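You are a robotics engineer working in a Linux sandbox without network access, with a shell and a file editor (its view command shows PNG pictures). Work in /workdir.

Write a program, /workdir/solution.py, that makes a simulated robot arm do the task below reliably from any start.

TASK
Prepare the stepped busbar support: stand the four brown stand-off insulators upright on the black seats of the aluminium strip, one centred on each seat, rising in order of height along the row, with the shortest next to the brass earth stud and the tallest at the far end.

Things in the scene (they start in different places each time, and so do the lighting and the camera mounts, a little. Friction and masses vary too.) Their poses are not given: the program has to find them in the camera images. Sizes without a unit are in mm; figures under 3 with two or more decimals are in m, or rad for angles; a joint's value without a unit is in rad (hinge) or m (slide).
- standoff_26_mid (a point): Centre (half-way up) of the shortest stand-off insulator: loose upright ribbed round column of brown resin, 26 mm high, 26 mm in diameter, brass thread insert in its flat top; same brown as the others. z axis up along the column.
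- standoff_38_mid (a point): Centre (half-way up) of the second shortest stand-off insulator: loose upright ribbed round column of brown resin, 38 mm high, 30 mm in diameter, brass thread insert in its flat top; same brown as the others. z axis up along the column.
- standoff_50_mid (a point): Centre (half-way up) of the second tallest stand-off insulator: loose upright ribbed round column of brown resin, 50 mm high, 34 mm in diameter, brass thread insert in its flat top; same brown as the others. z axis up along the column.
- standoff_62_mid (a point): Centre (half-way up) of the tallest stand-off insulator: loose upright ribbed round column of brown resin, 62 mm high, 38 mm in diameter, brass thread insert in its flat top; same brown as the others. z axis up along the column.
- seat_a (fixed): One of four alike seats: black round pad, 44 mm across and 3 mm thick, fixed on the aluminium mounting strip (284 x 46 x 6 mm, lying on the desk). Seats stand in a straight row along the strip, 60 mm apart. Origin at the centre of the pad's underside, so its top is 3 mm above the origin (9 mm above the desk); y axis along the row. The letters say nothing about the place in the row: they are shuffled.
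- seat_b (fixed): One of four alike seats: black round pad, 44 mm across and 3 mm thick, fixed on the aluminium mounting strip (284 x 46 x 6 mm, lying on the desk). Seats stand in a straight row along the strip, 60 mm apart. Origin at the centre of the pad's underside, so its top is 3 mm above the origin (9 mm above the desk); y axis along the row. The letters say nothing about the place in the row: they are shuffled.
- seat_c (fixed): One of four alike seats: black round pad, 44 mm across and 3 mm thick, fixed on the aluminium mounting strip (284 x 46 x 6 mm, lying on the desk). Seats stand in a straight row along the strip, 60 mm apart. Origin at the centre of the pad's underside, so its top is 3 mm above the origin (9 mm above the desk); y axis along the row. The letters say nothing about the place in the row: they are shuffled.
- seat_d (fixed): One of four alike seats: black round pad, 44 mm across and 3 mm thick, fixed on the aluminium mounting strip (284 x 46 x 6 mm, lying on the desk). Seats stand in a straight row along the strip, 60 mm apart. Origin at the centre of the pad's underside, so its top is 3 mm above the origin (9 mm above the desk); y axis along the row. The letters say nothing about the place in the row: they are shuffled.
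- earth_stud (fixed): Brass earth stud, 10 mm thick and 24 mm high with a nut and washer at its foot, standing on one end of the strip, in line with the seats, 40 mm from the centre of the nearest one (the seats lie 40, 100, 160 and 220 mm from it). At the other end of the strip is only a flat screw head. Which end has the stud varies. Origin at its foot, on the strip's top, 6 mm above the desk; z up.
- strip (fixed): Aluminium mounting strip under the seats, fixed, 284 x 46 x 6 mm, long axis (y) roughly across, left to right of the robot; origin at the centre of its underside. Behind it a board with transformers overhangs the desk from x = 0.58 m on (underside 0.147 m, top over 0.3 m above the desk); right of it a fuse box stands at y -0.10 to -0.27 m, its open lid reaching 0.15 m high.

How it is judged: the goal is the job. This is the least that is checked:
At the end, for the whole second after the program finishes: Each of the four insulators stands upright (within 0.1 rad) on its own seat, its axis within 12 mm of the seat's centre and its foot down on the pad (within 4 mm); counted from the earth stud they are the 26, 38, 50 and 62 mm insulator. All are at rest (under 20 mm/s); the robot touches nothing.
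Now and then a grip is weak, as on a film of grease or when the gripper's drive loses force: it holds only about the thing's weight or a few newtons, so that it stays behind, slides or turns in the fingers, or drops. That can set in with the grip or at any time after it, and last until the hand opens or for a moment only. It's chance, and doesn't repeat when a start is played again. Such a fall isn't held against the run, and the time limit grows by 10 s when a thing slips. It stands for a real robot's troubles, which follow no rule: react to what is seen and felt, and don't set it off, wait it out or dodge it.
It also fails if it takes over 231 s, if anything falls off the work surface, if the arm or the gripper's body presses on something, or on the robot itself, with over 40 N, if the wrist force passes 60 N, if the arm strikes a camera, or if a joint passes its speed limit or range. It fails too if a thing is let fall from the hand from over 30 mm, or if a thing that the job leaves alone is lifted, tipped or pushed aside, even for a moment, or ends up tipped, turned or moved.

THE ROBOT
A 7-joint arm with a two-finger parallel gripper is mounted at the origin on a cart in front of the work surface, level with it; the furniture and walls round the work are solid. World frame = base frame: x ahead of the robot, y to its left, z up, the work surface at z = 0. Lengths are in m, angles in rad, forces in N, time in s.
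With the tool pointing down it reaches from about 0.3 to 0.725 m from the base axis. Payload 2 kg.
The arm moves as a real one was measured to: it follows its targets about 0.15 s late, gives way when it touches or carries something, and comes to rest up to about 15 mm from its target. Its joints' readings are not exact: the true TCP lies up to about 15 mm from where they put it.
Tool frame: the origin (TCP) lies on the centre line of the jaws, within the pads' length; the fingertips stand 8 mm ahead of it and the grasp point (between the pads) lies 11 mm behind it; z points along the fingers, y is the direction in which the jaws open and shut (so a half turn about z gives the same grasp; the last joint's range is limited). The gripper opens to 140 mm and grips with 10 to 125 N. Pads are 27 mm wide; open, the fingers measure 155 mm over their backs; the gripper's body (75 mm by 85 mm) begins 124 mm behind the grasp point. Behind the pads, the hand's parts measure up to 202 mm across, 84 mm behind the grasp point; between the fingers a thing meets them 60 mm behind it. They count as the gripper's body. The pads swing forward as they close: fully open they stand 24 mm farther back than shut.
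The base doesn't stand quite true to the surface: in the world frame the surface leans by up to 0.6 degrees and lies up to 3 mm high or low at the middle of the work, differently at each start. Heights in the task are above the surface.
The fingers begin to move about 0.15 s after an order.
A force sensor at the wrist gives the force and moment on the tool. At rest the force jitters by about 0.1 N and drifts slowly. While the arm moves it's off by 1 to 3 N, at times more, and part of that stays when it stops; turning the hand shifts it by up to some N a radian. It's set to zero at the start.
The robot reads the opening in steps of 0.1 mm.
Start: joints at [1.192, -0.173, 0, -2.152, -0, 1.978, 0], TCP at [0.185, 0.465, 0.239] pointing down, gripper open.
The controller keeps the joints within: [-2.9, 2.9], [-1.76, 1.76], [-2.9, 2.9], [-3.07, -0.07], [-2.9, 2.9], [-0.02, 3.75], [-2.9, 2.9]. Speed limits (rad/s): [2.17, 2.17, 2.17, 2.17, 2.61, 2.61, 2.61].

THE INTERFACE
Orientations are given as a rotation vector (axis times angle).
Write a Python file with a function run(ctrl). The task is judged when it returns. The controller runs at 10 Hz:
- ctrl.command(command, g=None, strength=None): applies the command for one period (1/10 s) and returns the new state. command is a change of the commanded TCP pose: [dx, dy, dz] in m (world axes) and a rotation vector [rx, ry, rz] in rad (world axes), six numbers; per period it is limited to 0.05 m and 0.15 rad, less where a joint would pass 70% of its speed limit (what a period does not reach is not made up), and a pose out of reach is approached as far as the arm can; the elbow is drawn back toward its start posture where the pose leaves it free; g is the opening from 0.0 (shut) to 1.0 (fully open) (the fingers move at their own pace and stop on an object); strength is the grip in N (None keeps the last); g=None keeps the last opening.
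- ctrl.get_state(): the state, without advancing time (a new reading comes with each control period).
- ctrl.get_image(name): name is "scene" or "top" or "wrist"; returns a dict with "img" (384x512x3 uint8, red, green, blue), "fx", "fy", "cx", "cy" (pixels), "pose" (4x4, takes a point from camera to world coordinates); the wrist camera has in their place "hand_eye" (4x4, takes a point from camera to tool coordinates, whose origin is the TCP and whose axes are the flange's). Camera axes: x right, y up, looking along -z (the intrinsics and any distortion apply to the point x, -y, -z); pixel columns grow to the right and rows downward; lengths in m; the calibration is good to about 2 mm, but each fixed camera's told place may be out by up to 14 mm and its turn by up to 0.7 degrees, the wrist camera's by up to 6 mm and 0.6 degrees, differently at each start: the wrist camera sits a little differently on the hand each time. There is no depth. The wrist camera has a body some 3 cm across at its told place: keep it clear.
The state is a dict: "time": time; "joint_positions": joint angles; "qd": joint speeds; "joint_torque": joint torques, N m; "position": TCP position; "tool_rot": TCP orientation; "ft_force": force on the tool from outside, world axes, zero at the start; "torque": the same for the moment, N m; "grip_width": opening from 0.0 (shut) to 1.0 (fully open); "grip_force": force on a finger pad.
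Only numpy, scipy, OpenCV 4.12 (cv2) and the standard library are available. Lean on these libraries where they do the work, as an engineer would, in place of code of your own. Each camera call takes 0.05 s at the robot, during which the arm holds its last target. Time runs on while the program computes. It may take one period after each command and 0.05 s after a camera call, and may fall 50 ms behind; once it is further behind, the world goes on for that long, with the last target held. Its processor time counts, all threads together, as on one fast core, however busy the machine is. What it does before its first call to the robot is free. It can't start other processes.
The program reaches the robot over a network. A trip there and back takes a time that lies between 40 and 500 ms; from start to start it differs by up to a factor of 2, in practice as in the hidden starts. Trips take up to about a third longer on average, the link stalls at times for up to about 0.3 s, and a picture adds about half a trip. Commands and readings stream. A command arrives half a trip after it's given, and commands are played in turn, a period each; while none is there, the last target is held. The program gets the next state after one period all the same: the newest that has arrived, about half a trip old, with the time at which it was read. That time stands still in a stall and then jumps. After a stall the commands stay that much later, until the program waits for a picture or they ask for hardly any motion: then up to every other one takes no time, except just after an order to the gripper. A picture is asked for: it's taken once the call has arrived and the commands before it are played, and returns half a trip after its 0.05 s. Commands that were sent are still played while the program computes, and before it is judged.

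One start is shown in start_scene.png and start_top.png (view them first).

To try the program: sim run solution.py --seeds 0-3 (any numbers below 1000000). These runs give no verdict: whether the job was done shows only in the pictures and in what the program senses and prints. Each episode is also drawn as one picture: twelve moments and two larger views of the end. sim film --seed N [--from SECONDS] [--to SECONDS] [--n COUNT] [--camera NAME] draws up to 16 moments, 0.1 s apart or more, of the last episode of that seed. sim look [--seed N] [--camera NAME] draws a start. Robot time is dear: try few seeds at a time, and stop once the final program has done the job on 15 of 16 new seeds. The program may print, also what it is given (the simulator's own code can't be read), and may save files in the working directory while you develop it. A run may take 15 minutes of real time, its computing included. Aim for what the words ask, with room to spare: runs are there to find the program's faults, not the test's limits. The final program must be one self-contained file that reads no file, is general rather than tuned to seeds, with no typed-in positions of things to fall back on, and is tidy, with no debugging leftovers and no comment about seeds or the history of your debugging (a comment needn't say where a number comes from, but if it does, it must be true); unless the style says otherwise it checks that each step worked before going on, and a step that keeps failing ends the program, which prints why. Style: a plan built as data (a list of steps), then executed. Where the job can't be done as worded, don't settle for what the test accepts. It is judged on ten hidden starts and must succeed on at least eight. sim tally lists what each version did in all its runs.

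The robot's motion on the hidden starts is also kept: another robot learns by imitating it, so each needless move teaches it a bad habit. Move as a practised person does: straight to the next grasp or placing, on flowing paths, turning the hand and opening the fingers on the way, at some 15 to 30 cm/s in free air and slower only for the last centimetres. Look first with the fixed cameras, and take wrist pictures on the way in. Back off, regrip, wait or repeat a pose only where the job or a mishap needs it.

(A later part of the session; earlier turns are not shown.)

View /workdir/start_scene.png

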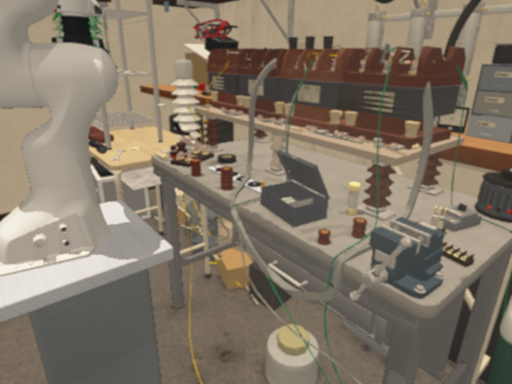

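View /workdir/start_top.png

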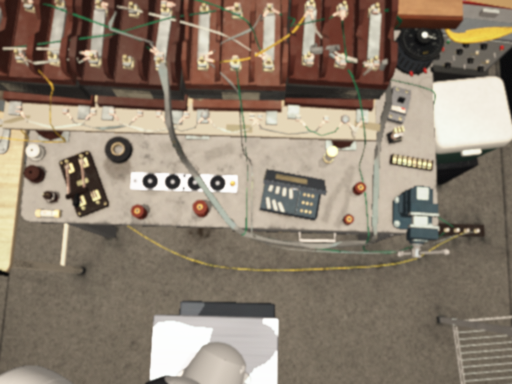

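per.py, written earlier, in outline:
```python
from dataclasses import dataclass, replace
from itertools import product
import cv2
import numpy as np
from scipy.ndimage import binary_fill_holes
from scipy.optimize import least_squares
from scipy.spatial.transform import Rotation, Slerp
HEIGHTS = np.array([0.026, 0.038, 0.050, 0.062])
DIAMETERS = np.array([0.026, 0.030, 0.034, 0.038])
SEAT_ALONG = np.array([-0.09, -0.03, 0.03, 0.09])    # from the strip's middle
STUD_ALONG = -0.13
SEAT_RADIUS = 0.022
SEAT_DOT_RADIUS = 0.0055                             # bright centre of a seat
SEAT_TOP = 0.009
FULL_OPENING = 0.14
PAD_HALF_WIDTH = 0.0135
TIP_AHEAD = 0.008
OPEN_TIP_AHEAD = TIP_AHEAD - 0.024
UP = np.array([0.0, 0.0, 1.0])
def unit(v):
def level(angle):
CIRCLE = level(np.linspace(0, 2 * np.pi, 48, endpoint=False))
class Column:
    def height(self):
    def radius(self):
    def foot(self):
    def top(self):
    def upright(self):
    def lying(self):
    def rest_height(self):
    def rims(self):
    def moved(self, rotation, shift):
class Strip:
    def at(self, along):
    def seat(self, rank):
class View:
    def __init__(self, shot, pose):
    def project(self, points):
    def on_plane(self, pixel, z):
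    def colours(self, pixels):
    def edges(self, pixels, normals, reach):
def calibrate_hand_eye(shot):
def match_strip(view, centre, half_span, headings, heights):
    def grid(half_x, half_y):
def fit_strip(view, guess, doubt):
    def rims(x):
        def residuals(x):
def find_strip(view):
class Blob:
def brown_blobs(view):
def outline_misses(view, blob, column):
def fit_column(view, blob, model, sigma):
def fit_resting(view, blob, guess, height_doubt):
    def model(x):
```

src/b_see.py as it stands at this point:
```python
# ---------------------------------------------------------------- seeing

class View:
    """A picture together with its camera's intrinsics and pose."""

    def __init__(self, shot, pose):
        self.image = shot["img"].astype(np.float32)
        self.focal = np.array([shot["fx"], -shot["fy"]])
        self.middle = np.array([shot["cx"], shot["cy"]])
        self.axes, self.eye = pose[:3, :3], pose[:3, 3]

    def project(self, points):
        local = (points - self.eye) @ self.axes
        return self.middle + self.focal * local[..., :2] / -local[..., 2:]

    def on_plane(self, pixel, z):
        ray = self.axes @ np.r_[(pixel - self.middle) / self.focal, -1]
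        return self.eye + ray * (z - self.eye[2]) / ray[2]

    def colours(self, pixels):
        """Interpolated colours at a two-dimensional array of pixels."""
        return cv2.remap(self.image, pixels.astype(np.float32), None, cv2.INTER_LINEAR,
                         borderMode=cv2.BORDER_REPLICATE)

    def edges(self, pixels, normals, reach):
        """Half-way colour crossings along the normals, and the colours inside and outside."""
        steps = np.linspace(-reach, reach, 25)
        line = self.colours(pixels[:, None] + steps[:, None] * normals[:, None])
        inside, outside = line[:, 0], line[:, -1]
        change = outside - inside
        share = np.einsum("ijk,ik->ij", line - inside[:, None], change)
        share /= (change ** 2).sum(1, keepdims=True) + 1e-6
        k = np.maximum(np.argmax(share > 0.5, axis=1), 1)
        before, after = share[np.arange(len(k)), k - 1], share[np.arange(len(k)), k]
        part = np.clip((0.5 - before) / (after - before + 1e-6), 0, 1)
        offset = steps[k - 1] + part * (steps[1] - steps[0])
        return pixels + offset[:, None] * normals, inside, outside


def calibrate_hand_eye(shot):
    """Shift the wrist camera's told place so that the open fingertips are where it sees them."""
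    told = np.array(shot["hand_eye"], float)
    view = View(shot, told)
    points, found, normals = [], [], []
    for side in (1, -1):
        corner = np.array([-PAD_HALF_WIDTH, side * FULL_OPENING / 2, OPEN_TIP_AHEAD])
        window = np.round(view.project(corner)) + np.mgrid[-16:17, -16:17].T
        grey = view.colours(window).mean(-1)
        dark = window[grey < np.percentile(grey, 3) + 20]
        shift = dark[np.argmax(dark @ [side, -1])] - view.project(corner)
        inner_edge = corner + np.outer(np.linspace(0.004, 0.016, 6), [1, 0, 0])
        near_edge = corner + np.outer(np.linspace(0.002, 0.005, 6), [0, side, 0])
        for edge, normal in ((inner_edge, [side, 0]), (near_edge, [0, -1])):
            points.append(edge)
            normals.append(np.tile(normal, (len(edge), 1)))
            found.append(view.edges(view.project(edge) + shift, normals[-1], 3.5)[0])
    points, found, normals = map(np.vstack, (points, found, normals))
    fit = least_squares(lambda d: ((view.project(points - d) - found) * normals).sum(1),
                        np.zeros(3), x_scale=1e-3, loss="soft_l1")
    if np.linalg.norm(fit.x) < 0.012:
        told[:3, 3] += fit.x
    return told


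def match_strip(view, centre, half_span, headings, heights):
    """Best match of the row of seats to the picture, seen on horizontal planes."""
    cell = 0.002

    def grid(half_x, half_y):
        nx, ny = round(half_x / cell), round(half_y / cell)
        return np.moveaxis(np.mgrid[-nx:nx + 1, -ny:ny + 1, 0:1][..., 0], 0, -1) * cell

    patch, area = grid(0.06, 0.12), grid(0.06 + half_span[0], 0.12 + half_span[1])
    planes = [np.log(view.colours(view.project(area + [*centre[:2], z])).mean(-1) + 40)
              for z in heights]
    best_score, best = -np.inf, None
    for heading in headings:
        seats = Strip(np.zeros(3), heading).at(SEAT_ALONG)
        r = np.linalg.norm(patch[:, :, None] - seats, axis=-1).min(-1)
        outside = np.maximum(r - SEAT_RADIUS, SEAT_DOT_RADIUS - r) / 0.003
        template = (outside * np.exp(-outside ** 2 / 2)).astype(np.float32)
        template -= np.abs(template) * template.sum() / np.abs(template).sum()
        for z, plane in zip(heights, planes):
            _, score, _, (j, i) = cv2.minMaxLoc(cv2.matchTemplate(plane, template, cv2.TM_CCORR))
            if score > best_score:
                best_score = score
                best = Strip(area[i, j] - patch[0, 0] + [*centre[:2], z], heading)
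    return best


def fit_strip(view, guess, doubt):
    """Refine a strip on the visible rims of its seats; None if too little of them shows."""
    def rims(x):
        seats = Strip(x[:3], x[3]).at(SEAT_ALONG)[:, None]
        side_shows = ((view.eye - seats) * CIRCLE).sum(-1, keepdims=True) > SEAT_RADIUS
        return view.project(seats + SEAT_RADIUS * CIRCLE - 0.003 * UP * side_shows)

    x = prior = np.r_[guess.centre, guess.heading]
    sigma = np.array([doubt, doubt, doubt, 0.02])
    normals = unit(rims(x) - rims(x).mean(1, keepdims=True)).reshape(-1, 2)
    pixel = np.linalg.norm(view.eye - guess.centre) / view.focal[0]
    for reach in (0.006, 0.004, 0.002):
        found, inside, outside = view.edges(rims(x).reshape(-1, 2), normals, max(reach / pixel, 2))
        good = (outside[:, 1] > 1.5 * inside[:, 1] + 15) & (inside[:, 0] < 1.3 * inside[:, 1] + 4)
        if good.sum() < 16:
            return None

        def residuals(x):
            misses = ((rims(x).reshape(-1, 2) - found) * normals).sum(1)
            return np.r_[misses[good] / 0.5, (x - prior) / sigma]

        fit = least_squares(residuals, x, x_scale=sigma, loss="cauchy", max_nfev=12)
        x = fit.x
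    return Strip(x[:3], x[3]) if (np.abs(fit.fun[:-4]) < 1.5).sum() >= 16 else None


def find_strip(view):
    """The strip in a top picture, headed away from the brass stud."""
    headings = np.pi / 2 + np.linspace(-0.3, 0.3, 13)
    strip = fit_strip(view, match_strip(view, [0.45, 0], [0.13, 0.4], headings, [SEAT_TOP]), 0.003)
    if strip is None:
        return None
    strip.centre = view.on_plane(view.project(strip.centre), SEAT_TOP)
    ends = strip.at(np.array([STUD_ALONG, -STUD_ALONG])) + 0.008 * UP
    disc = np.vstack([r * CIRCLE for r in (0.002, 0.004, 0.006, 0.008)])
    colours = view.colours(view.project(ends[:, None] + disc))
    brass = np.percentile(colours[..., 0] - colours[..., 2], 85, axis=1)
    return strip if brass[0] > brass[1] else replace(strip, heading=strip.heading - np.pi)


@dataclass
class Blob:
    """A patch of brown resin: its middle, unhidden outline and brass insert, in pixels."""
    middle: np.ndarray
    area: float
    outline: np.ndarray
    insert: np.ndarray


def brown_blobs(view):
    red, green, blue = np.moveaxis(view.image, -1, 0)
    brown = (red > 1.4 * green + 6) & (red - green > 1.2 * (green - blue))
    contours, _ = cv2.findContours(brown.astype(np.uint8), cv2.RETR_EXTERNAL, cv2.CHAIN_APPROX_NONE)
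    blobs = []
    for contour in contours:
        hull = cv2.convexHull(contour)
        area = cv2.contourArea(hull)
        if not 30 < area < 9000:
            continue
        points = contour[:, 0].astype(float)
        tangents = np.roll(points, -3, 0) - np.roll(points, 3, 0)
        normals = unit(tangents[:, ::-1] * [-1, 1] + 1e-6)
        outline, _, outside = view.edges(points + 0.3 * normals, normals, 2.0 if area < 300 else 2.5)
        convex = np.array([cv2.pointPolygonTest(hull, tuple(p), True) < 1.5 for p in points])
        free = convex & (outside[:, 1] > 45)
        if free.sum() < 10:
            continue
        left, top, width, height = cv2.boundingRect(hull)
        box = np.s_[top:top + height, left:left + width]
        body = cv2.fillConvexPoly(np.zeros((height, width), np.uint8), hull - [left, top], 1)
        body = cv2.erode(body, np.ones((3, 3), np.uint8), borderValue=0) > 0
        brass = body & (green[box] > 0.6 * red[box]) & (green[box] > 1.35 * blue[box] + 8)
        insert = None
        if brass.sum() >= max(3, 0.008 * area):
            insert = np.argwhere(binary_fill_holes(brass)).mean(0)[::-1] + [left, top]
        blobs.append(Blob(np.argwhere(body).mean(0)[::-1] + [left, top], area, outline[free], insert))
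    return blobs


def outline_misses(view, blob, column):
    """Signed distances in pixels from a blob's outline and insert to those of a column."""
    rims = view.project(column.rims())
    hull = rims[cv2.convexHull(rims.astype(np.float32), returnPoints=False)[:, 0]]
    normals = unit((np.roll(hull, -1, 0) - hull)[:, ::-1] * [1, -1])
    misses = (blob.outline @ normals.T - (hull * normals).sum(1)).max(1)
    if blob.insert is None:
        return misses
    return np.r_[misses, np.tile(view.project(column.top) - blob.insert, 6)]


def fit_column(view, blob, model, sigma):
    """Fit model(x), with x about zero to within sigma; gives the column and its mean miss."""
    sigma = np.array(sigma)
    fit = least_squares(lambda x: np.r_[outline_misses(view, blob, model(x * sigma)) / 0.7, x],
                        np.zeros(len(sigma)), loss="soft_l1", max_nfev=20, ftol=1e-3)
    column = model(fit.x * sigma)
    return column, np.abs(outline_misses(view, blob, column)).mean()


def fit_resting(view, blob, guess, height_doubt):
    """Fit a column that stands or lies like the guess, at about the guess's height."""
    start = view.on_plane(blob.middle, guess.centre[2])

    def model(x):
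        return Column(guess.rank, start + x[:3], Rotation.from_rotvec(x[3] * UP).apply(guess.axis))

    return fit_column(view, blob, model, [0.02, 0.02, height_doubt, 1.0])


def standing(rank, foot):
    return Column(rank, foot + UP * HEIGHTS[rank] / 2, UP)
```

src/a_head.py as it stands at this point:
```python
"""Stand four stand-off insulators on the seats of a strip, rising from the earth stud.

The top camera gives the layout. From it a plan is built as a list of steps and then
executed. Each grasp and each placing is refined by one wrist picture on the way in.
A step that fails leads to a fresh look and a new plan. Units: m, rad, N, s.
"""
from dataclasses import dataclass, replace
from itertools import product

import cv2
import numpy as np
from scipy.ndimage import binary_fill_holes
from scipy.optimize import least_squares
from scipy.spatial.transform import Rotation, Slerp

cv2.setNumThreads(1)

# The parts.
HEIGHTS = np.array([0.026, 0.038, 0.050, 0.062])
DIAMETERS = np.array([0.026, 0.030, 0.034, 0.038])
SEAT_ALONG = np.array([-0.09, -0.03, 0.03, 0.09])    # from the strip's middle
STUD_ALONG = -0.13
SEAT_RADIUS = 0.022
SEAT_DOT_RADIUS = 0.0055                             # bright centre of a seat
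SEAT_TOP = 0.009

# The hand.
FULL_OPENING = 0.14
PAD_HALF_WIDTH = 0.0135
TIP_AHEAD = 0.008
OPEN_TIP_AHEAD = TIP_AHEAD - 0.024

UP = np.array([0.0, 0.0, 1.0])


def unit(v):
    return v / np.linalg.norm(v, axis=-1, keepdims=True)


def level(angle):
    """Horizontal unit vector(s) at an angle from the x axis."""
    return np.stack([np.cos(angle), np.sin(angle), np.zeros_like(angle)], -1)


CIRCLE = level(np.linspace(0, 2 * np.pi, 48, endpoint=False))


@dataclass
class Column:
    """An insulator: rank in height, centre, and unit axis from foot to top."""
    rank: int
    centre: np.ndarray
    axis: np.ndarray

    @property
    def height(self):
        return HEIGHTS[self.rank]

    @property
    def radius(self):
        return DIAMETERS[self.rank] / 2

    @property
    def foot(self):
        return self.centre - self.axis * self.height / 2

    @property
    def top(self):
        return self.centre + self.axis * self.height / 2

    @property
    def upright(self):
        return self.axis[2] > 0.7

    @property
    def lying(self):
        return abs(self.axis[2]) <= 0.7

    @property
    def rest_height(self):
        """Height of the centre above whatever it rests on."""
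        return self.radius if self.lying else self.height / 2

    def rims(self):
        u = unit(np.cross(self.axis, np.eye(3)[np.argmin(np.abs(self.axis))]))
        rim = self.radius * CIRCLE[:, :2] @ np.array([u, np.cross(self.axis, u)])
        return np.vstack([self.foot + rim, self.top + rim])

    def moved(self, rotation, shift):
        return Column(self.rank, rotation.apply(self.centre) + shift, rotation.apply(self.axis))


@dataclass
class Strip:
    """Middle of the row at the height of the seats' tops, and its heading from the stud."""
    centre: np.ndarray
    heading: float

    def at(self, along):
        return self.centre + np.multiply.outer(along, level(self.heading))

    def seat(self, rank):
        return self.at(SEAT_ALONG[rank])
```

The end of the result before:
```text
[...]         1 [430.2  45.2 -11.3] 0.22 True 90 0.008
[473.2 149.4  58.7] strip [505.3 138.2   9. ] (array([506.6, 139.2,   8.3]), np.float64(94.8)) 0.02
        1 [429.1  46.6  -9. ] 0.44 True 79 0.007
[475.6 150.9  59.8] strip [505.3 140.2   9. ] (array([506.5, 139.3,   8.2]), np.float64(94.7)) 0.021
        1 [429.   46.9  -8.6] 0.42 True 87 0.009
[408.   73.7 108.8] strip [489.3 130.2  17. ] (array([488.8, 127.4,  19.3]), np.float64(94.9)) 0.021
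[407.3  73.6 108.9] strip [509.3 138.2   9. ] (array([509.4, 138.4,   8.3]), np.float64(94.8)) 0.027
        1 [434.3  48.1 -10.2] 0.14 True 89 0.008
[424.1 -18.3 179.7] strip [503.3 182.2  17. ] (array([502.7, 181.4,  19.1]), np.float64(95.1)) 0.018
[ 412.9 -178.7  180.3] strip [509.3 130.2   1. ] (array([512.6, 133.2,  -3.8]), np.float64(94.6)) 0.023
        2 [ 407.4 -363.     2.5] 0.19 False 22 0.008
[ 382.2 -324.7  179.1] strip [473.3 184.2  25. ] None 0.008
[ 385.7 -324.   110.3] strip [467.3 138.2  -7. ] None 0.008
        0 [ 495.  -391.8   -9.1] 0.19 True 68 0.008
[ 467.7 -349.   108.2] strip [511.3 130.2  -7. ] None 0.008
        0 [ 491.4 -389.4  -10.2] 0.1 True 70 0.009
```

```bash
cd /workdir; python3 - <<'E'
s=open('src/b_see.py').read()
s=s.replace('''        inside, outside = line[:, 0], line[:, -1]
        change = outside - inside
        share = np.einsum("ijk,ik->ij", line - inside[:, None], change)
''','''        light = line ** 2.2                          # blur mixes light, not pixel values
        change = light[:, -1] - light[:, 0]
        share = np.einsum("ijk,ik->ij", light - light[:, :1], change)
''').replace("normals, inside, outside\n","normals, line[:, 0], line[:, -1]\n")
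s=s.replace('''    contours, _ = cv2''','''    beside = cv2.dilate(brown.astype(np.uint8), np.ones((3, 3), np.uint8)) > 0
    brown |= beside & (red > 1.8 * blue + 6)         # resin blurred together with brass
    contours, _ = cv2''')
open('src/b_see.py','w').write(s)
E
cat src/a_head.py src/b_see.py > per.py; python3 an3.py | grep -v False | awk 'NR<4 || NR>62 || /^    \[/ && NR<45' | cut -c1-150
cat > an4.py <<'E'
import pickle,glob
from per import *
log,pics=pickle.load(open(sorted(glob.glob('d/e_*.pkl'))[0],'rb'))
cv2.imwrite('d/w.png',np.vstack([np.hstack([cv2.resize(pics[i]['img'],None,fx=1.5,fy=1.5) for i in r]) for r in ((13,15),(17,6))])[...,::-1])
E
python3 an4.py
```

View /workdir/d/w.png

```text
[[-3.3 -2.1 -4.2  0.2  4.8  2.  -0.4 -0.3 -1.2  0.7 -3.1 -4.6]
 [ 1.4 -3.7  1.3 -0.1  1.6  0.1  1.6 -1.3 -1.6  2.6 -4.   2.5]
 [ 0.5  0.4 -2.   1.8 -3.5 -5.6  3.7  0.5  0.1  1.  -4.  -3.2]] [-1.   0.  -0.8] [2.6 2.2 2.7]
    [ 408.1 -348.1   20. ] 58.5 True [ 2.2  7.1 14.1 20.3]
    [411.9 203.   20. ] 91.0 True [ 6.6  8.4 15.3 22.4]
    [432.   25.5  20. ] 145.0 True [20.1 12.4  5.8  3.6]
    [ 490.3 -397.    20. ] 140.0 True [16.8  7.7  1.6 10. ]
    [ 391.6 -329.5   20. ] 132.0 True [14.6  7.2  2.4 10.4]
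    [402.7 179.   20. ] 181.5 True [23.3 14.4  6.7  3.3]
    [409.   73.4  20. ] 90.5 True [ 7.7  2.1  7.  14.2]
    [ 470.8 -351.7   20. ] 54.5 True [ 5.  11.3 17.9 24.1]
    [416.5 211.6  20. ] 128.5 True [15.1  7.7  2.4  9.3]
    [ 416.1 -337.    20. ] 92.5 True [ 6.6  3.1  9.5 16.9]
    [435.2  61.5  20. ] 48.0 True [ 7.3 12.1 18.2 24. ]
    [ 500.1 -381.2   20. ] 186.5 True [26.1 16.9  7.9  1.9]
    [400.9 207.5  20. ] 179.5 True [23.2 14.7  7.7  4.1]
    [ 411.2 -373.2   20. ] 119.0 True [14.   6.4  2.9 10.4]
    [420.1  10.2  20. ] 71.5 True [ 5.8  3.3  9.4 16.2]
    [ 490.1 -384.5   20. ] 49.0 True [ 2.9  8.9 15.5 21.4]
    [399.1 182.3  20. ] 55.5 True [ 7.1 11.2 17.6 23.2]
    [ 397.8 -342.9   20. ] 86.0 True [ 7.6  4.4  9.8 17.1]
    [423.   14.6  20. ] 116.5 True [14.3  7.1  2.4  8.3]
    [ 479.8 -398.1   20. ] 182.5 True [24.9 15.5  6.7  3.1]
    [ 388.5 -336.7   20. ] 53.5 True [ 2.5  6.5 13.1 19.6]
    [404.9 207.9  20. ] 182.5 True [25.  16.   7.3  1.8]
    [412.7  79.4  20. ] 83.0 True [ 7.2  1.2  7.2 14.4]
    [ 472.7 -390.3   20. ] 138.0 True [16.2  7.2  2.3 10.2]
    [ 410.8 -357.3   20. ] 40.5 True [ 9.1 13.  18.2 23.9]
    [402.9 205.9  20. ] 115.5 True [ 9.6  7.1  8.4 15.4]
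    [423.8  33.6  20. ] 139.5 True [16.2  9.2  6.   7.3]
    [ 483.3 -378.9   20. ] 75.0 True [ 6.1  8.3 14.2 19.9]
    [ 414.4 -359.    20. ] 52.0 True [ 3.7  8.4 15.  21. ]
    [411.7 177.7  20. ] 181.5 True [24.2 15.2  7.1  2.8]
    [426.2  31.6  20. ] 118.0 True [13.3  6.1  2.5  9.3]
    [ 492.6 -372.6   20. ] 87.5 True [ 7.2  3.   9.5 17. ]
    [ 472.6 -372.6   20. ] 198.5 True [25.9 16.3  7.1  2.2]
Strip(centre=array([0.5, 0.1, 0. ]), heading=np.float64(1.464693838962612)) [(0, array([ 408.9, -348.9,   -0. ])), (0, array([413.7, 205.1,   0. ])), 
[400.2 196.5 129.5] strip [502.3  87.3  25. ] (array([505.5,  85. ,  20.1]), np.float64(81.2)) 0.026
        0 [402.5 206.7  59. ] 0.28 True 80 0.009
        3 [462.4 -57.6 -74.4] 0.42 True 29 0.01
[400.5 196.6 129.8] strip [512.3  87.3   9. ] (array([509.6,  89.5,  15.9]), np.float64(83.7)) 0.022
        0 [399.5 209.6  61. ] 0.3 True 80 0.014
        3 [444.3  -8.7 -24.1] 0.4 True 21 0.007
[403.  196.6  99.9] strip [506.3  91.3  17. ] (array([507.1,  91.4,  19.2]), np.float64(83.4)) 0.027
        0 [399.4 210.5  56.4] 0.32 True 93 0.009
        3 [447.4 -15.8 -27.6] 0.47 True 42 0.012
[473.6 148.3  99.5] strip [506.3  91.3  17. ] (array([507.5,  90.1,  15.4]), np.float64(83.4)) 0.021
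        0 [409.8 202.2  55.1] 0.39 True 92 0.008
        3 [429.7  19.2   4.5] 0.4 True 99 0.007
[473.2 149.5  58.7] strip [506.3  91.3  17. ] (array([506.6,  91.1,  16. ]), np.float64(83.5)) 0.019
        0 [409.2 202.9  48. ] 0.33 True 107 0.011
        3 [428.9  19.4   4. ] 0.55 True 91 0.006
[475.6 150.6  59.8] strip [506.3  91.3  17. ] (array([506.4,  91.2,  16.2]), np.float64(83.4)) 0.023
        0 [409.5 203.   47.5] 0.34 True 107 0.012
        3 [428.9  19.7   4.4] 0.42 True 101 0.006
[429.2  23.6 108.4] strip [490.3  73.3  25. ] (array([492.2,  73.7,  23.6]), np.float64(84.1)) 0.022
        0 [ 398.7 -393.1   -2.6] 0.54 True 48 0.005
        0 [388.8 168.1  63.3] 0.42 True 119 0.009
        3 [414.6   1.7   8.8] 0.63 True 112 0.01
[427.8  24.9 108.5] strip [512.3  89.3   9. ] (array([509.3,  88.8,  14.7]), np.float64(83.9)) 0.021
        0 [ 413.7 -396.   -18.5] 0.98 True 30 0.008
        0 [403.3 181.3  57.9] 0.56 True 121 0.01
        3 [432.2  17.8   0.2] 0.26 True 110 0.009
[425.2 -20.3 181.6] strip [506.3  79.3  25. ] (array([504.2,  77.4,  30.9]), np.float64(84.2)) 0.021
        0 [ 408.9 -386.3    8.8] 0.45 True 56 0.006
        0 [397.4 164.3  83.5] 0.56 True 105 0.013
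        3 [427.8   7.7  14.3] 0.27 True 105 0.009
[ 413.  -178.7  180.3] strip [512.3  83.3   1. ] (array([511. ,  82.1,   5.4]), np.float64(84.0)) 0.019
        3 [431.7  13.6  -2. ] 0.4 True 133 0.007
        2 [ 500.  -436.9  -17.8] 0.41 True 40 0.01
[ 398.8 -341.3  179. ] strip [510.3  71.3  -7. ] (array([506.9,  71.9,  -6.6]), np.float64(86.7)) 0.021
        0 [ 412.3 -382.6  -12.9] 0.13 True 54 0.006
        2 [ 492.7 -427.5   -6.1] 0.18 True 88 0.007
[ 400.9 -340.6  108.5] strip [486.3 113.3  25. ] None 0.007
        0 [ 409.7 -362.    -2.2] 0.11 True 70 0.006
        2 [ 491.5 -409.1   -0.6] 0.23 True 115 0.009
[ 489.3 -393.5  107.9] strip [534.3  65.3  -7. ] None 0.008
        0 [ 407.6 -359.2   -1.9] 0.12 True 73 0.007
        2 [ 488.9 -406.2   -1.6] 0.26 True 109 0.007
Strip(centre=array([0.5, 0.2, 0. ]), heading=np.float64(1.6628293179591707)) [(2, array([ 390.8, -327. ,   -0. ])), (3, array([401.4, 175.4,  -0. ])),
[393.1 175.5 129.6] strip [509.6 130.3   9. ] (array([508.8, 131.5,  12.7]), np.float64(92.1)) 0.019
        3 [426.8 151.4  -2.6] 0.24 True 122 0.008
[393.1 175.6 129.6] strip [505.6 140.3  17. ] (array([506.7, 138.9,  14.6]), np.float64(94.5)) 0.018
        3 [424.3 155.7  -0.4] 0.21 True 122 0.007
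        1 [434.6  45.6  -7.1] 0.61 True 40 0.007
[395.4 175.  100. ] strip [509.6 138.3   9. ] (array([506.5, 139.4,  14. ]), np.float64(94.6)) 0.019
        3 [423.3 156.4   0.5] 0.22 True 137 0.008
        1 [437.7  40.5 -15.3] 0.59 True 40 0.008
[474.4 148.9  98.8] strip [507.6 138.3   9. ] (array([506.9, 138.3,  10.4]), np.float64(94.7)) 0.02
        1 [429.6  48.6  -4.9] 0.22 True 90 0.008
[473.2 149.4  58.7] strip [505.6 138.3   9. ] (array([505.9, 139.3,  10.5]), np.float64(94.8)) 0.02
        1 [428.5  49.6  -4. ] 0.43 True 79 0.008
[475.6 150.9  59.8] strip [505.6 138.3   9. ] (array([505.9, 139.4,  10.5]), np.float64(94.8)) 0.02
        1 [428.5  50.   -3.3] 0.4 True 87 0.007
[408.   73.7 108.8] strip [489.6 130.3  17. ] (array([488. , 127.3,  21.4]), np.float64(94.8)) 0.021
[407.3  73.6 108.9] strip [509.6 138.3   9. ] (array([508.3, 137.9,  11.2]), np.float64(94.8)) 0.021
        1 [432.4  49.8  -4. ] 0.14 True 89 0.007
[424.1 -18.3 179.7] strip [499.6 180.3  25. ] (array([501.7, 180.6,  22.4]), np.float64(95.1)) 0.019
[ 412.9 -178.7  180.3] strip [509.6 130.3   1. ] (array([509.6, 130.7,   3.7]), np.float64(94.6)) 0.02
[ 382.2 -324.7  179.1] strip [469.6 180.3  25. ] None 0.008
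[ 385.7 -324.   110.3] strip [477.6 150.3  -7. ] None 0.008
        0 [ 490.3 -388.4   -0.7] 0.15 True 70 0.007
[ 467.7 -349.   108.2] strip [511.6 130.3  -7. ] None 0.008
        0 [ 489.2 -387.2   -3.2] 0.12 True 70 0.007
```

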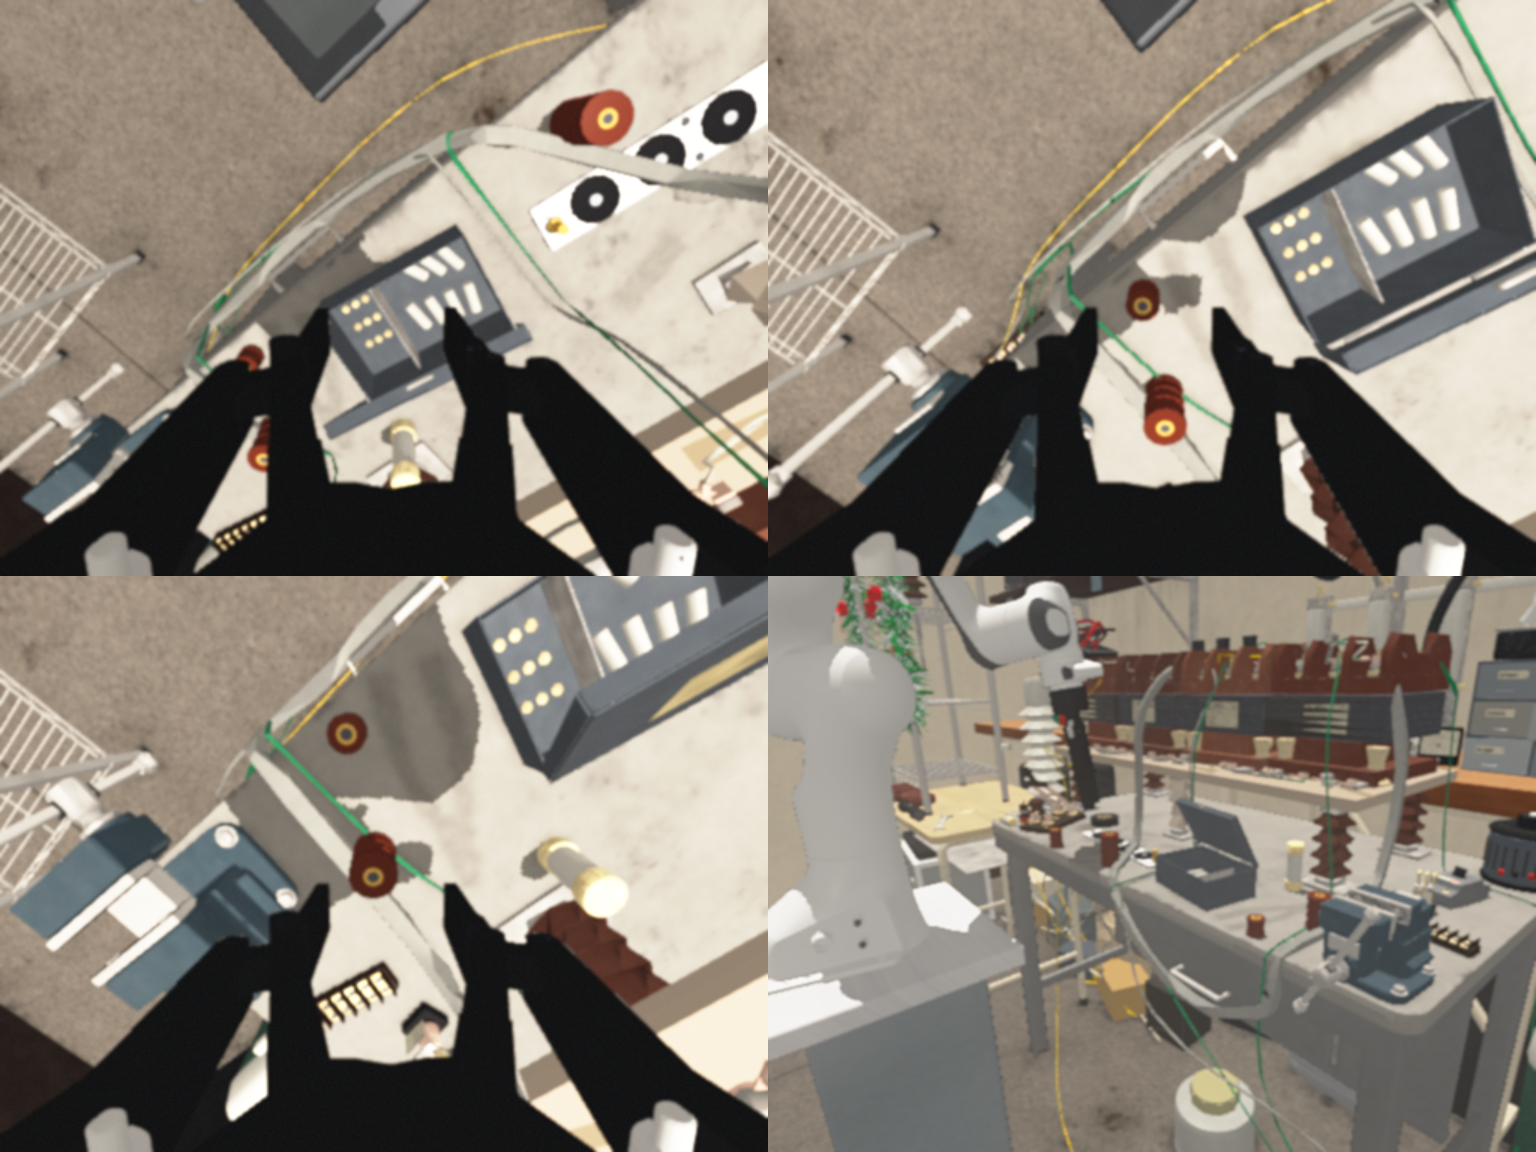

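```bash
cd /workdir; cat >> an4.py <<'E'
he=calibrate_hand_eye(pics[1])
def V(i):
    c=pics[i]
    if c['n']!='wrist': return View(c,c['pose'])
    T=np.eye(4);T[:3,:3]=Rotation.from_rotvec(c['s']['tool_rot']).as_matrix();T[:3,3]=c['s']['position']; return View(c,T@he)
def tri(n,o):
    f=least_squares(lambda p:np.concatenate([V(i).project(p)-np.array([u%768,v%576])/1.5 for i,u,v in o]),[.45,-.2,0.05]);print(n,f.x.round(3),np.abs(f.fun).max().round(1))
tri('lidR',[(13,327,432),(15,1343,368),(17,583,700),(6,1228,820)])
tri('lidL',[(13,530,337),(6,1177,801)])
tri('frontL',[(13,458,227),(15,1493,99),(6,1156,852)])
tri('frontR',[(15,1245,216),(17,478,622),(6,1205,880)])
tri('fuse',[(13,405,478),(17,603,893),(6,1295,845)])
for px in [(148,820),(165,845),(158,858),(205,887),(228,900)]: print('vice',[V(17).on_plane(np.array([px[0],px[1]-576])/1.5,z).round(3) for z in (.06,.1)])
tri('vice jaw',[(17,158,858),(6,1345,893)])
print(V(17).on_plane(np.array([240,830-576])/1.5,.01))
E
python3 an4.py
cat > src/c_move.py <<'E'
# ---------------------------------------------------------------- room to move
# A pose is [x, y, z, yaw, tilt]: the jaws stay level, yaw is the heading of the tool's
# x axis, and a positive tilt leans the hand back from that heading.

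LEAN = 0.2                  # usual tilt, which keeps the wrist away from the overhang
YAW_TO_ROW = -0.96          # usual jaw angle: fingers pass beside the neighbouring seats
SIGHT_HEIGHT = 0.06         # of the TCP above a column, for the picture before a grasp
HOVER_HEIGHT = 0.035        # of a column above its place, for the picture before placing
GRASP_PLAY, RELEASE_PLAY = 0.030, 0.014              # opening beyond a column's diameter

KEEP_OUT = np.array([                                # furniture: low and high corners
    [[0.58, -0.60, 0.147], [1.00, 0.80, 0.45]],      # overhanging board
    [[0.41, -0.27, -0.10], [0.54, -0.10, 0.06]],     # fuse box
    [[0.48, -0.27, -0.10], [0.54, -0.10, 0.15]],     # its lid
    [[0.33, -0.60, -0.10], [0.52, -0.47, 0.11]],     # vice
    [[0.56, -0.31, -0.10], [0.61, -0.26, 0.08]],     # standing fuse
    [[0.40, 0.30, -0.10], [0.60, 0.56, 0.06]],       # knife switch and small parts
])

JOINT_LOW = np.array([-2.9, -1.76, -2.9, -3.07, -2.9, -0.02, -2.9])
JOINT_HIGH = np.array([2.9, 1.76, 2.9, -0.07, 2.9, 3.75, 2.9])
START_JOINTS = np.array([1.192, -0.173, 0, -2.152, 0, 1.978, 0])
LINKS = [(0, 0.333, 0), (0, 0, -1), (0, 0.316, 1), (0.0825, 0, 1),      # a, d, quarter turns
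         (-0.0825, 0.384, -1), (0, 0, 1), (0.088, 0.3447, 1)]


def orientation(pose):
    angles = np.asarray(pose)[..., [3, 4, 4]] * [1, -1, 0] + [0, 0, np.pi]
    return Rotation.from_euler("ZYX", angles)


def raised(pose, height):
    return pose + [0, 0, height, 0, 0]


def joint_frames(joints):
    frames = [np.eye(4)]
    for (a, d, twist), c, s in zip(LINKS, np.cos(joints), np.sin(joints)):
        ct, st = 1 - abs(twist), twist
        frames.append(frames[-1] @ [[c, -s, 0, a], [s * ct, c * ct, -st, -d * st],
                                    [s * st, c * st, ct, d * ct], [0, 0, 0, 1]])
    return np.array(frames[1:])


def reachable(pose):
    """Whether the arm takes up a pose well inside its joint ranges, its wrist in free air."""
    joints = START_JOINTS.copy()
    joints[0] = np.arctan2(pose[1], pose[0])
    first = np.r_[joint_frames(joints)[-1, :3, 3], joints[0], 0]
    for share in np.minimum(np.linspace(0, 1.2, 24), 1):
        goal, frames = first + share * (pose - first), joint_frames(joints)
        origins, axes = frames[:, :3, 3], frames[:, :3, 2]
        turn = orientation(goal) * Rotation.from_matrix(frames[-1, :3, :3].T)
        error = np.r_[goal[:3] - origins[-1], turn.as_rotvec()]
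        jacobian = np.hstack([np.cross(axes, origins[-1] - origins), axes]).T
        joints += np.linalg.pinv(jacobian, 0.01) @ error
    return (np.linalg.norm(error) < 0.002 and box_gaps(origins[4:]).min() > 0.07
            and np.all(joints > JOINT_LOW + 0.2) and np.all(joints < JOINT_HIGH - 0.2))


def hand_spheres(opening, held=None):
    """The hand, and what it holds, as spheres [x, y, z, radius] in the tool frame."""
    finger = [(0.0095, 0.004, 0.004, 0.004), (0.0095, 0.004, -0.012, 0.004),
              (0.0085, 0.007, -0.03, 0.005), (0.005, 0.012, -0.055, 0.011),
              (0.008, 0.02, -0.085, 0.012), (0.006, 0.025, -0.12, 0.013)]
    spheres = [(sx * x, sy * (opening / 2 + y), z, r)
               for (x, y, z, r), sx, sy in product(finger, (1, -1), (1, -1))]
    spheres += [(0, 0.05, -0.165, 0.02), (0, -0.05, -0.165, 0.02), (0, 0, -0.17, 0.052),
                (0, 0, -0.22, 0.052), (0, 0, -0.28, 0.062), (0, 0, -0.35, 0.065),
                (0.042, 0.042, -0.27, 0.035), (-0.067, 0, -0.215, 0.025)]
    spheres = np.array(spheres)
    if held is not None:
        rims = held.rims()[::6]
        spheres = np.vstack([spheres, np.c_[rims, np.zeros(len(rims))]])
    return spheres


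def signed_distance(excess):
    return np.linalg.norm(np.maximum(excess, 0), axis=-1) + np.minimum(excess.max(-1), 0)


def box_gaps(points):
    points = points[..., None, :]
    return signed_distance(np.maximum(KEEP_OUT[:, 0] - points, points - KEEP_OUT[:, 1]))


def gaps(poses, spheres, cylinders):
    """Free distance at each pose to each keep-out box and (centre, axis, radius, height)."""
    poses = np.atleast_2d(poses)
    points = poses[:, None, :3] + spheres[:, :3] @ orientation(poses).as_matrix().swapaxes(1, 2)
    distances = [box_gaps(points)]
    for centre, axis, radius, height in cylinders:
        along = (points - centre) @ axis
        across = np.linalg.norm(points - centre - along[..., None] * axis, axis=-1)
        distances.append(signed_distance(np.stack([np.abs(along) - height / 2, across - radius], -1)))
    return (np.dstack(distances) - spheres[:, 3:]).min(1)


def arch(start, end, summit, rise_share, fall_share):
    """A path that leaves upward, levels off at the summit and arrives downward."""
    t = np.linspace(0, 1, 16)[:, None]

    def aloft(share):
        return np.r_[start[:2] + share * (end - start)[:2], summit]

    def bend(a, b, c):
        return (1 - t) ** 2 * a + 2 * t * (1 - t) * b + t ** 2 * c

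    points = np.vstack([bend(start[:3], aloft(0), aloft(rise_share)),
                        np.linspace(aloft(rise_share), aloft(1 - fall_share), 14)[1:-1],
                        bend(aloft(1 - fall_share), aloft(1), end[:3])])
    run = distances_along(points)
    turned = ease((run / run[-1] - 0.1) / 0.75)
    return np.c_[points, start[3:] + np.outer(turned, (end - start)[3:])]


def free_path(start, end, spheres, cylinders):
    """The shortest arch that keeps its distance from everything, or else the roomiest one."""
    at_ends = gaps([start, end], spheres, cylinders)
    best_cost, best = np.inf, None
    lowest = max(start[2], end[2] + 0.02, min(start[2] + 0.04, 0.1))
    paths = [arch(start, end, lowest + extra, rise, fall) for extra, rise, fall
             in product(np.arange(0, 0.19, 0.02), (0.15, 0.3, 0.5), (0.15, 0.3, 0.5))]
    for path in sorted(paths, key=lambda p: distances_along(p[:, :3])[-1]):
        run = distances_along(path[:, :3])[:, None]
        wanted = np.minimum(at_ends[0] + 0.1 * run, at_ends[1] + 0.1 * (run[-1] - run)) - 0.005
        lack = (np.minimum(wanted, 0.02) - gaps(path, spheres, cylinders)).max(0)
        cost = run[-1, 0] + 30 * np.maximum(lack, 0).sum()
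        if cost < best_cost:
            best_cost, best = cost, path
        if run[-1, 0] >= best_cost:
            break
    return best


def descent(start, end):
    """A path that lines up with its end early and covers the last part straight down."""
    t = np.linspace(0, 1, 30)
    path = start + np.outer(ease(t / 0.6), end - start)
    path[:, 2] = start[2] + t * (end - start)[2]
    return path


def ease(t):
    t = np.clip(t, 0, 1)
    return t * t * (3 - 2 * t)


def distances_along(points):
    return np.r_[0, np.cumsum(np.linalg.norm(np.diff(points, axis=0), axis=1) + 1e-9)]


# ---------------------------------------------------------------- the arm

PERIOD = 0.1
SPEED, LANDING_SPEED, ACCELERATION = 0.28, 0.06, 0.7
TURN_SPEED = 1.1
GRIP_STRENGTH = 40.0
BUMP_FORCE = 18.0


class Mishap(Exception):
    """A step did not work."""


def timed(path, landing):
    """One pose per period along a path, with gentle starts, bends and stops."""
    scale = [1, 1, 1, SPEED / TURN_SPEED, SPEED / TURN_SPEED * 1.5]
    run = distances_along(path * scale)
    along = make_interp_spline(run, path, k=1)
    s, ds = np.linspace(0, run[-1], 60, retstep=True)
    bend = np.linalg.norm(np.gradient(np.gradient(along(s) * scale, ds, axis=0), ds, axis=0), axis=1)
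    limit = np.clip(np.sqrt(1.5 * ACCELERATION / (bend + 1e-6)), 0.1, SPEED)
    limit[s > s[-1] - landing] = LANDING_SPEED
    limit[[0, -1]] = 0
    speed = np.sqrt((limit ** 2 + 2 * ACCELERATION * np.abs(s - s[:, None])).min(1))
    times = np.r_[0, np.cumsum(2 * ds / (speed[1:] + speed[:-1]))]
    reached = np.interp(np.arange(-PERIOD, times[-1] + 3 * PERIOD, PERIOD), times, s)
    return along(np.convolve(reached, [0.3, 0.4, 0.3], "valid"))


class Arm:
    """Streams poses to the controller, allowing for the link's delay and the arm's sag."""

    def __init__(self, ctrl):
        self.ctrl = ctrl
        before = ctrl.get_state()
        shot = ctrl.get_image("wrist")
        self.state = ctrl.get_state()
        self.trip = np.clip((self.state["time"] - before["time"] - 0.05) / 1.5, 0.04, 0.6)
        self.hand_eye = calibrate_hand_eye(shot)
        heading = self.rotation.apply([1, 0, 0])
        self.pose = np.r_[self.position, np.arctan2(heading[1], heading[0]), 0]
        self.opening = FULL_OPENING
        self.sent = self.position, self.rotation
        self.sag = np.zeros(6)                       # where the hand rests, less its target

    @property
    def position(self):
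        return np.array(self.state["position"])

    @property
    def rotation(self):
        return Rotation.from_rotvec(np.array(self.state["tool_rot"]))

    @property
    def width(self):
        return self.state["grip_width"] * FULL_OPENING

    @property
    def force(self):
        return np.array(self.state["ft_force"])

    def step(self, pose):
        position = pose[:3] - self.sag[:3]
        rotation = Rotation.from_rotvec(-self.sag[3:]) * orientation(pose)
        change = np.r_[position - self.sent[0], (rotation * self.sent[1].inv()).as_rotvec()]
        self.state = self.ctrl.command(change, self.opening / FULL_OPENING, GRIP_STRENGTH)
        self.pose, self.sent = pose, (position, rotation)

    def follow(self, path, opening=None, landing=0.0, stop_if=lambda: False):
        """Run a path, setting the opening on the way. False if stop_if ended it early."""
        poses, first_opening, first_force = timed(path, landing), self.opening, self.force
        bump = max(BUMP_FORCE, np.linalg.norm(first_force) + 8)
        for i, pose in enumerate(poses):
            if opening is not None:
                share = ease((i / len(poses) - 0.35) / 0.35)
                self.opening = first_opening + share * (opening - first_opening)
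            self.step(pose)
            if np.linalg.norm(self.force) > bump:
                for back in poses[max(i - round(self.trip / PERIOD) - 6, 0):i][::-1]:
                    self.step(back)
                raise Mishap("the hand bumped into something")
            if stop_if():
                along = make_interp_spline(np.arange(len(poses)), poses, k=1)
                for ahead in (0.7, 1.1, 1.2):
                    self.step(along(min(i + ahead, len(poses) - 1)))
                return False
        return True

    def wait_for(self, condition, patience):
        """Hold still until a reading meets the condition; patience counts at the robot."""
        deadline = self.state["time"] + self.trip + patience
        while not condition() and self.state["time"] < deadline:
            self.step(self.pose)
        return condition()

    def settle(self, unless=lambda: False):
        """Hold still until the readings show the end of the last motion."""
        played = self.state["time"] + self.trip + PERIOD
        self.wait_for(lambda: unless() or (self.state["time"] > played
                                           and np.abs(self.state["qd"]).max() < 0.02), 1.0)

    def look(self):
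        """A wrist picture at the end of a motion; also notes how far the arm sags there."""
        for _ in range(2):
            self.step(self.pose)
        shot = self.ctrl.get_image("wrist")
        self.state = self.ctrl.get_state()
        yaw, pitch, _ = self.rotation.as_euler("ZYX")
        self.pose = np.r_[self.position, np.unwrap([self.pose[3], yaw])[1], -pitch]
        turn = orientation(self.pose) * self.sent[1].inv()
        self.sag = np.r_[self.position - self.sent[0], turn.as_rotvec()]
        tool = np.eye(4)
        tool[:3, :3], tool[:3, 3] = self.rotation.as_matrix(), self.position
        return View(shot, tool @ self.hand_eye)

    def to_world(self, column):
        return column.moved(self.rotation, self.position)

    def to_hand(self, column):
        return in_hand(column, self.rotation, self.position)


def in_hand(column, rotation, position):
    """A column in the tool frame, once the jaws have centred it between them."""
    local = column.moved(rotation.inv(), -rotation.inv().apply(position))
    return Column(column.rank, local.centre * [1, 0, 1], unit(local.axis * [1, 0, 1]))


E
sed -i 's/^from scipy.ndimage/from scipy.interpolate import make_interp_spline\nfrom scipy.ndimage/; s/import least_squares/import least_squares, linear_sum_assignment/; s/Rotation, Slerp/Rotation/' src/a_head.py
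cat src/a_head.py src/b_see.py src/c_move.py > per.py; python3 - <<'E'
import pickle,glob
from per import *
np.set_printoptions(precision=4,suppress=True,linewidth=200)
log,pics=pickle.load(open(sorted(glob.glob('d/e_*.pkl'))[0],'rb'))
for c in pics[::3]:
    s=c['s'];F=joint_frames(s['joint_positions'])[-1]; print(s['joint_positions'],F[:3,:3].T@(s['position']-F[:3,3]),(Rotation.from_matrix(F[:3,:3]).inv()*Rotation.from_rotvec(s['tool_rot'])).as_rotvec())
E
```

```text
lidR [ 0.454 -0.272  0.151] 4.3
lidL [ 0.484 -0.122  0.152] 2.5
frontL [ 0.43  -0.119  0.059] 3.9
frontR [ 0.407 -0.261  0.047] 6.2
fuse [ 0.574 -0.296  0.088] 1.4
vice [array([ 0.365, -0.483,  0.06 ]), array([ 0.372, -0.457,  0.1  ])]
vice [array([ 0.382, -0.489,  0.06 ]), array([ 0.386, -0.461,  0.1  ])]
vice [array([ 0.385, -0.499,  0.06 ]), array([ 0.388, -0.47 ,  0.1  ])]
vice [array([ 0.418, -0.493,  0.06 ]), array([ 0.417, -0.465,  0.1  ])]
vice [array([ 0.435, -0.488,  0.06 ]), array([ 0.43 , -0.461,  0.1  ])]
vice jaw [ 0.391 -0.474  0.101] 9.3
[ 0.40667101 -0.46961566  0.01      ]
[ 1.192  -0.1743  0.     -2.1535 -0.      1.9784 -0.    ] [ 0.     -0.     -0.0018] [ 0. -0. -0.]
[ 0.6089 -0.249  -0.0668 -2.542  -0.2231  2.3182  1.3877] [-0.     -0.     -0.0018] [ 0. -0. -0.]
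[ 0.4357 -0.0698 -0.0591 -2.4455 -0.2385  2.428   1.2692] [-0.     -0.     -0.0018] [ 0. -0. -0.]
[ 0.3955  0.02   -0.0267 -2.4582 -0.2472  2.5271  1.2692] [-0.     -0.     -0.0018] [ 0. -0. -0.]
[ 0.1808 -0.4957 -0.1516 -2.6432 -0.254   2.2778  0.9086] [-0.     -0.     -0.0018] [ 0. -0. -0.]
[-0.468  -0.0686 -0.2311 -2.4433 -0.0518  2.5295  0.0479] [-0.     -0.     -0.0018] [ 0. -0.  0.]
[-0.568   0.1877 -0.1068 -2.1293  0.0133  2.5023  0.0286] [-0.     -0.     -0.0018] [ 0. -0.  0.]
```

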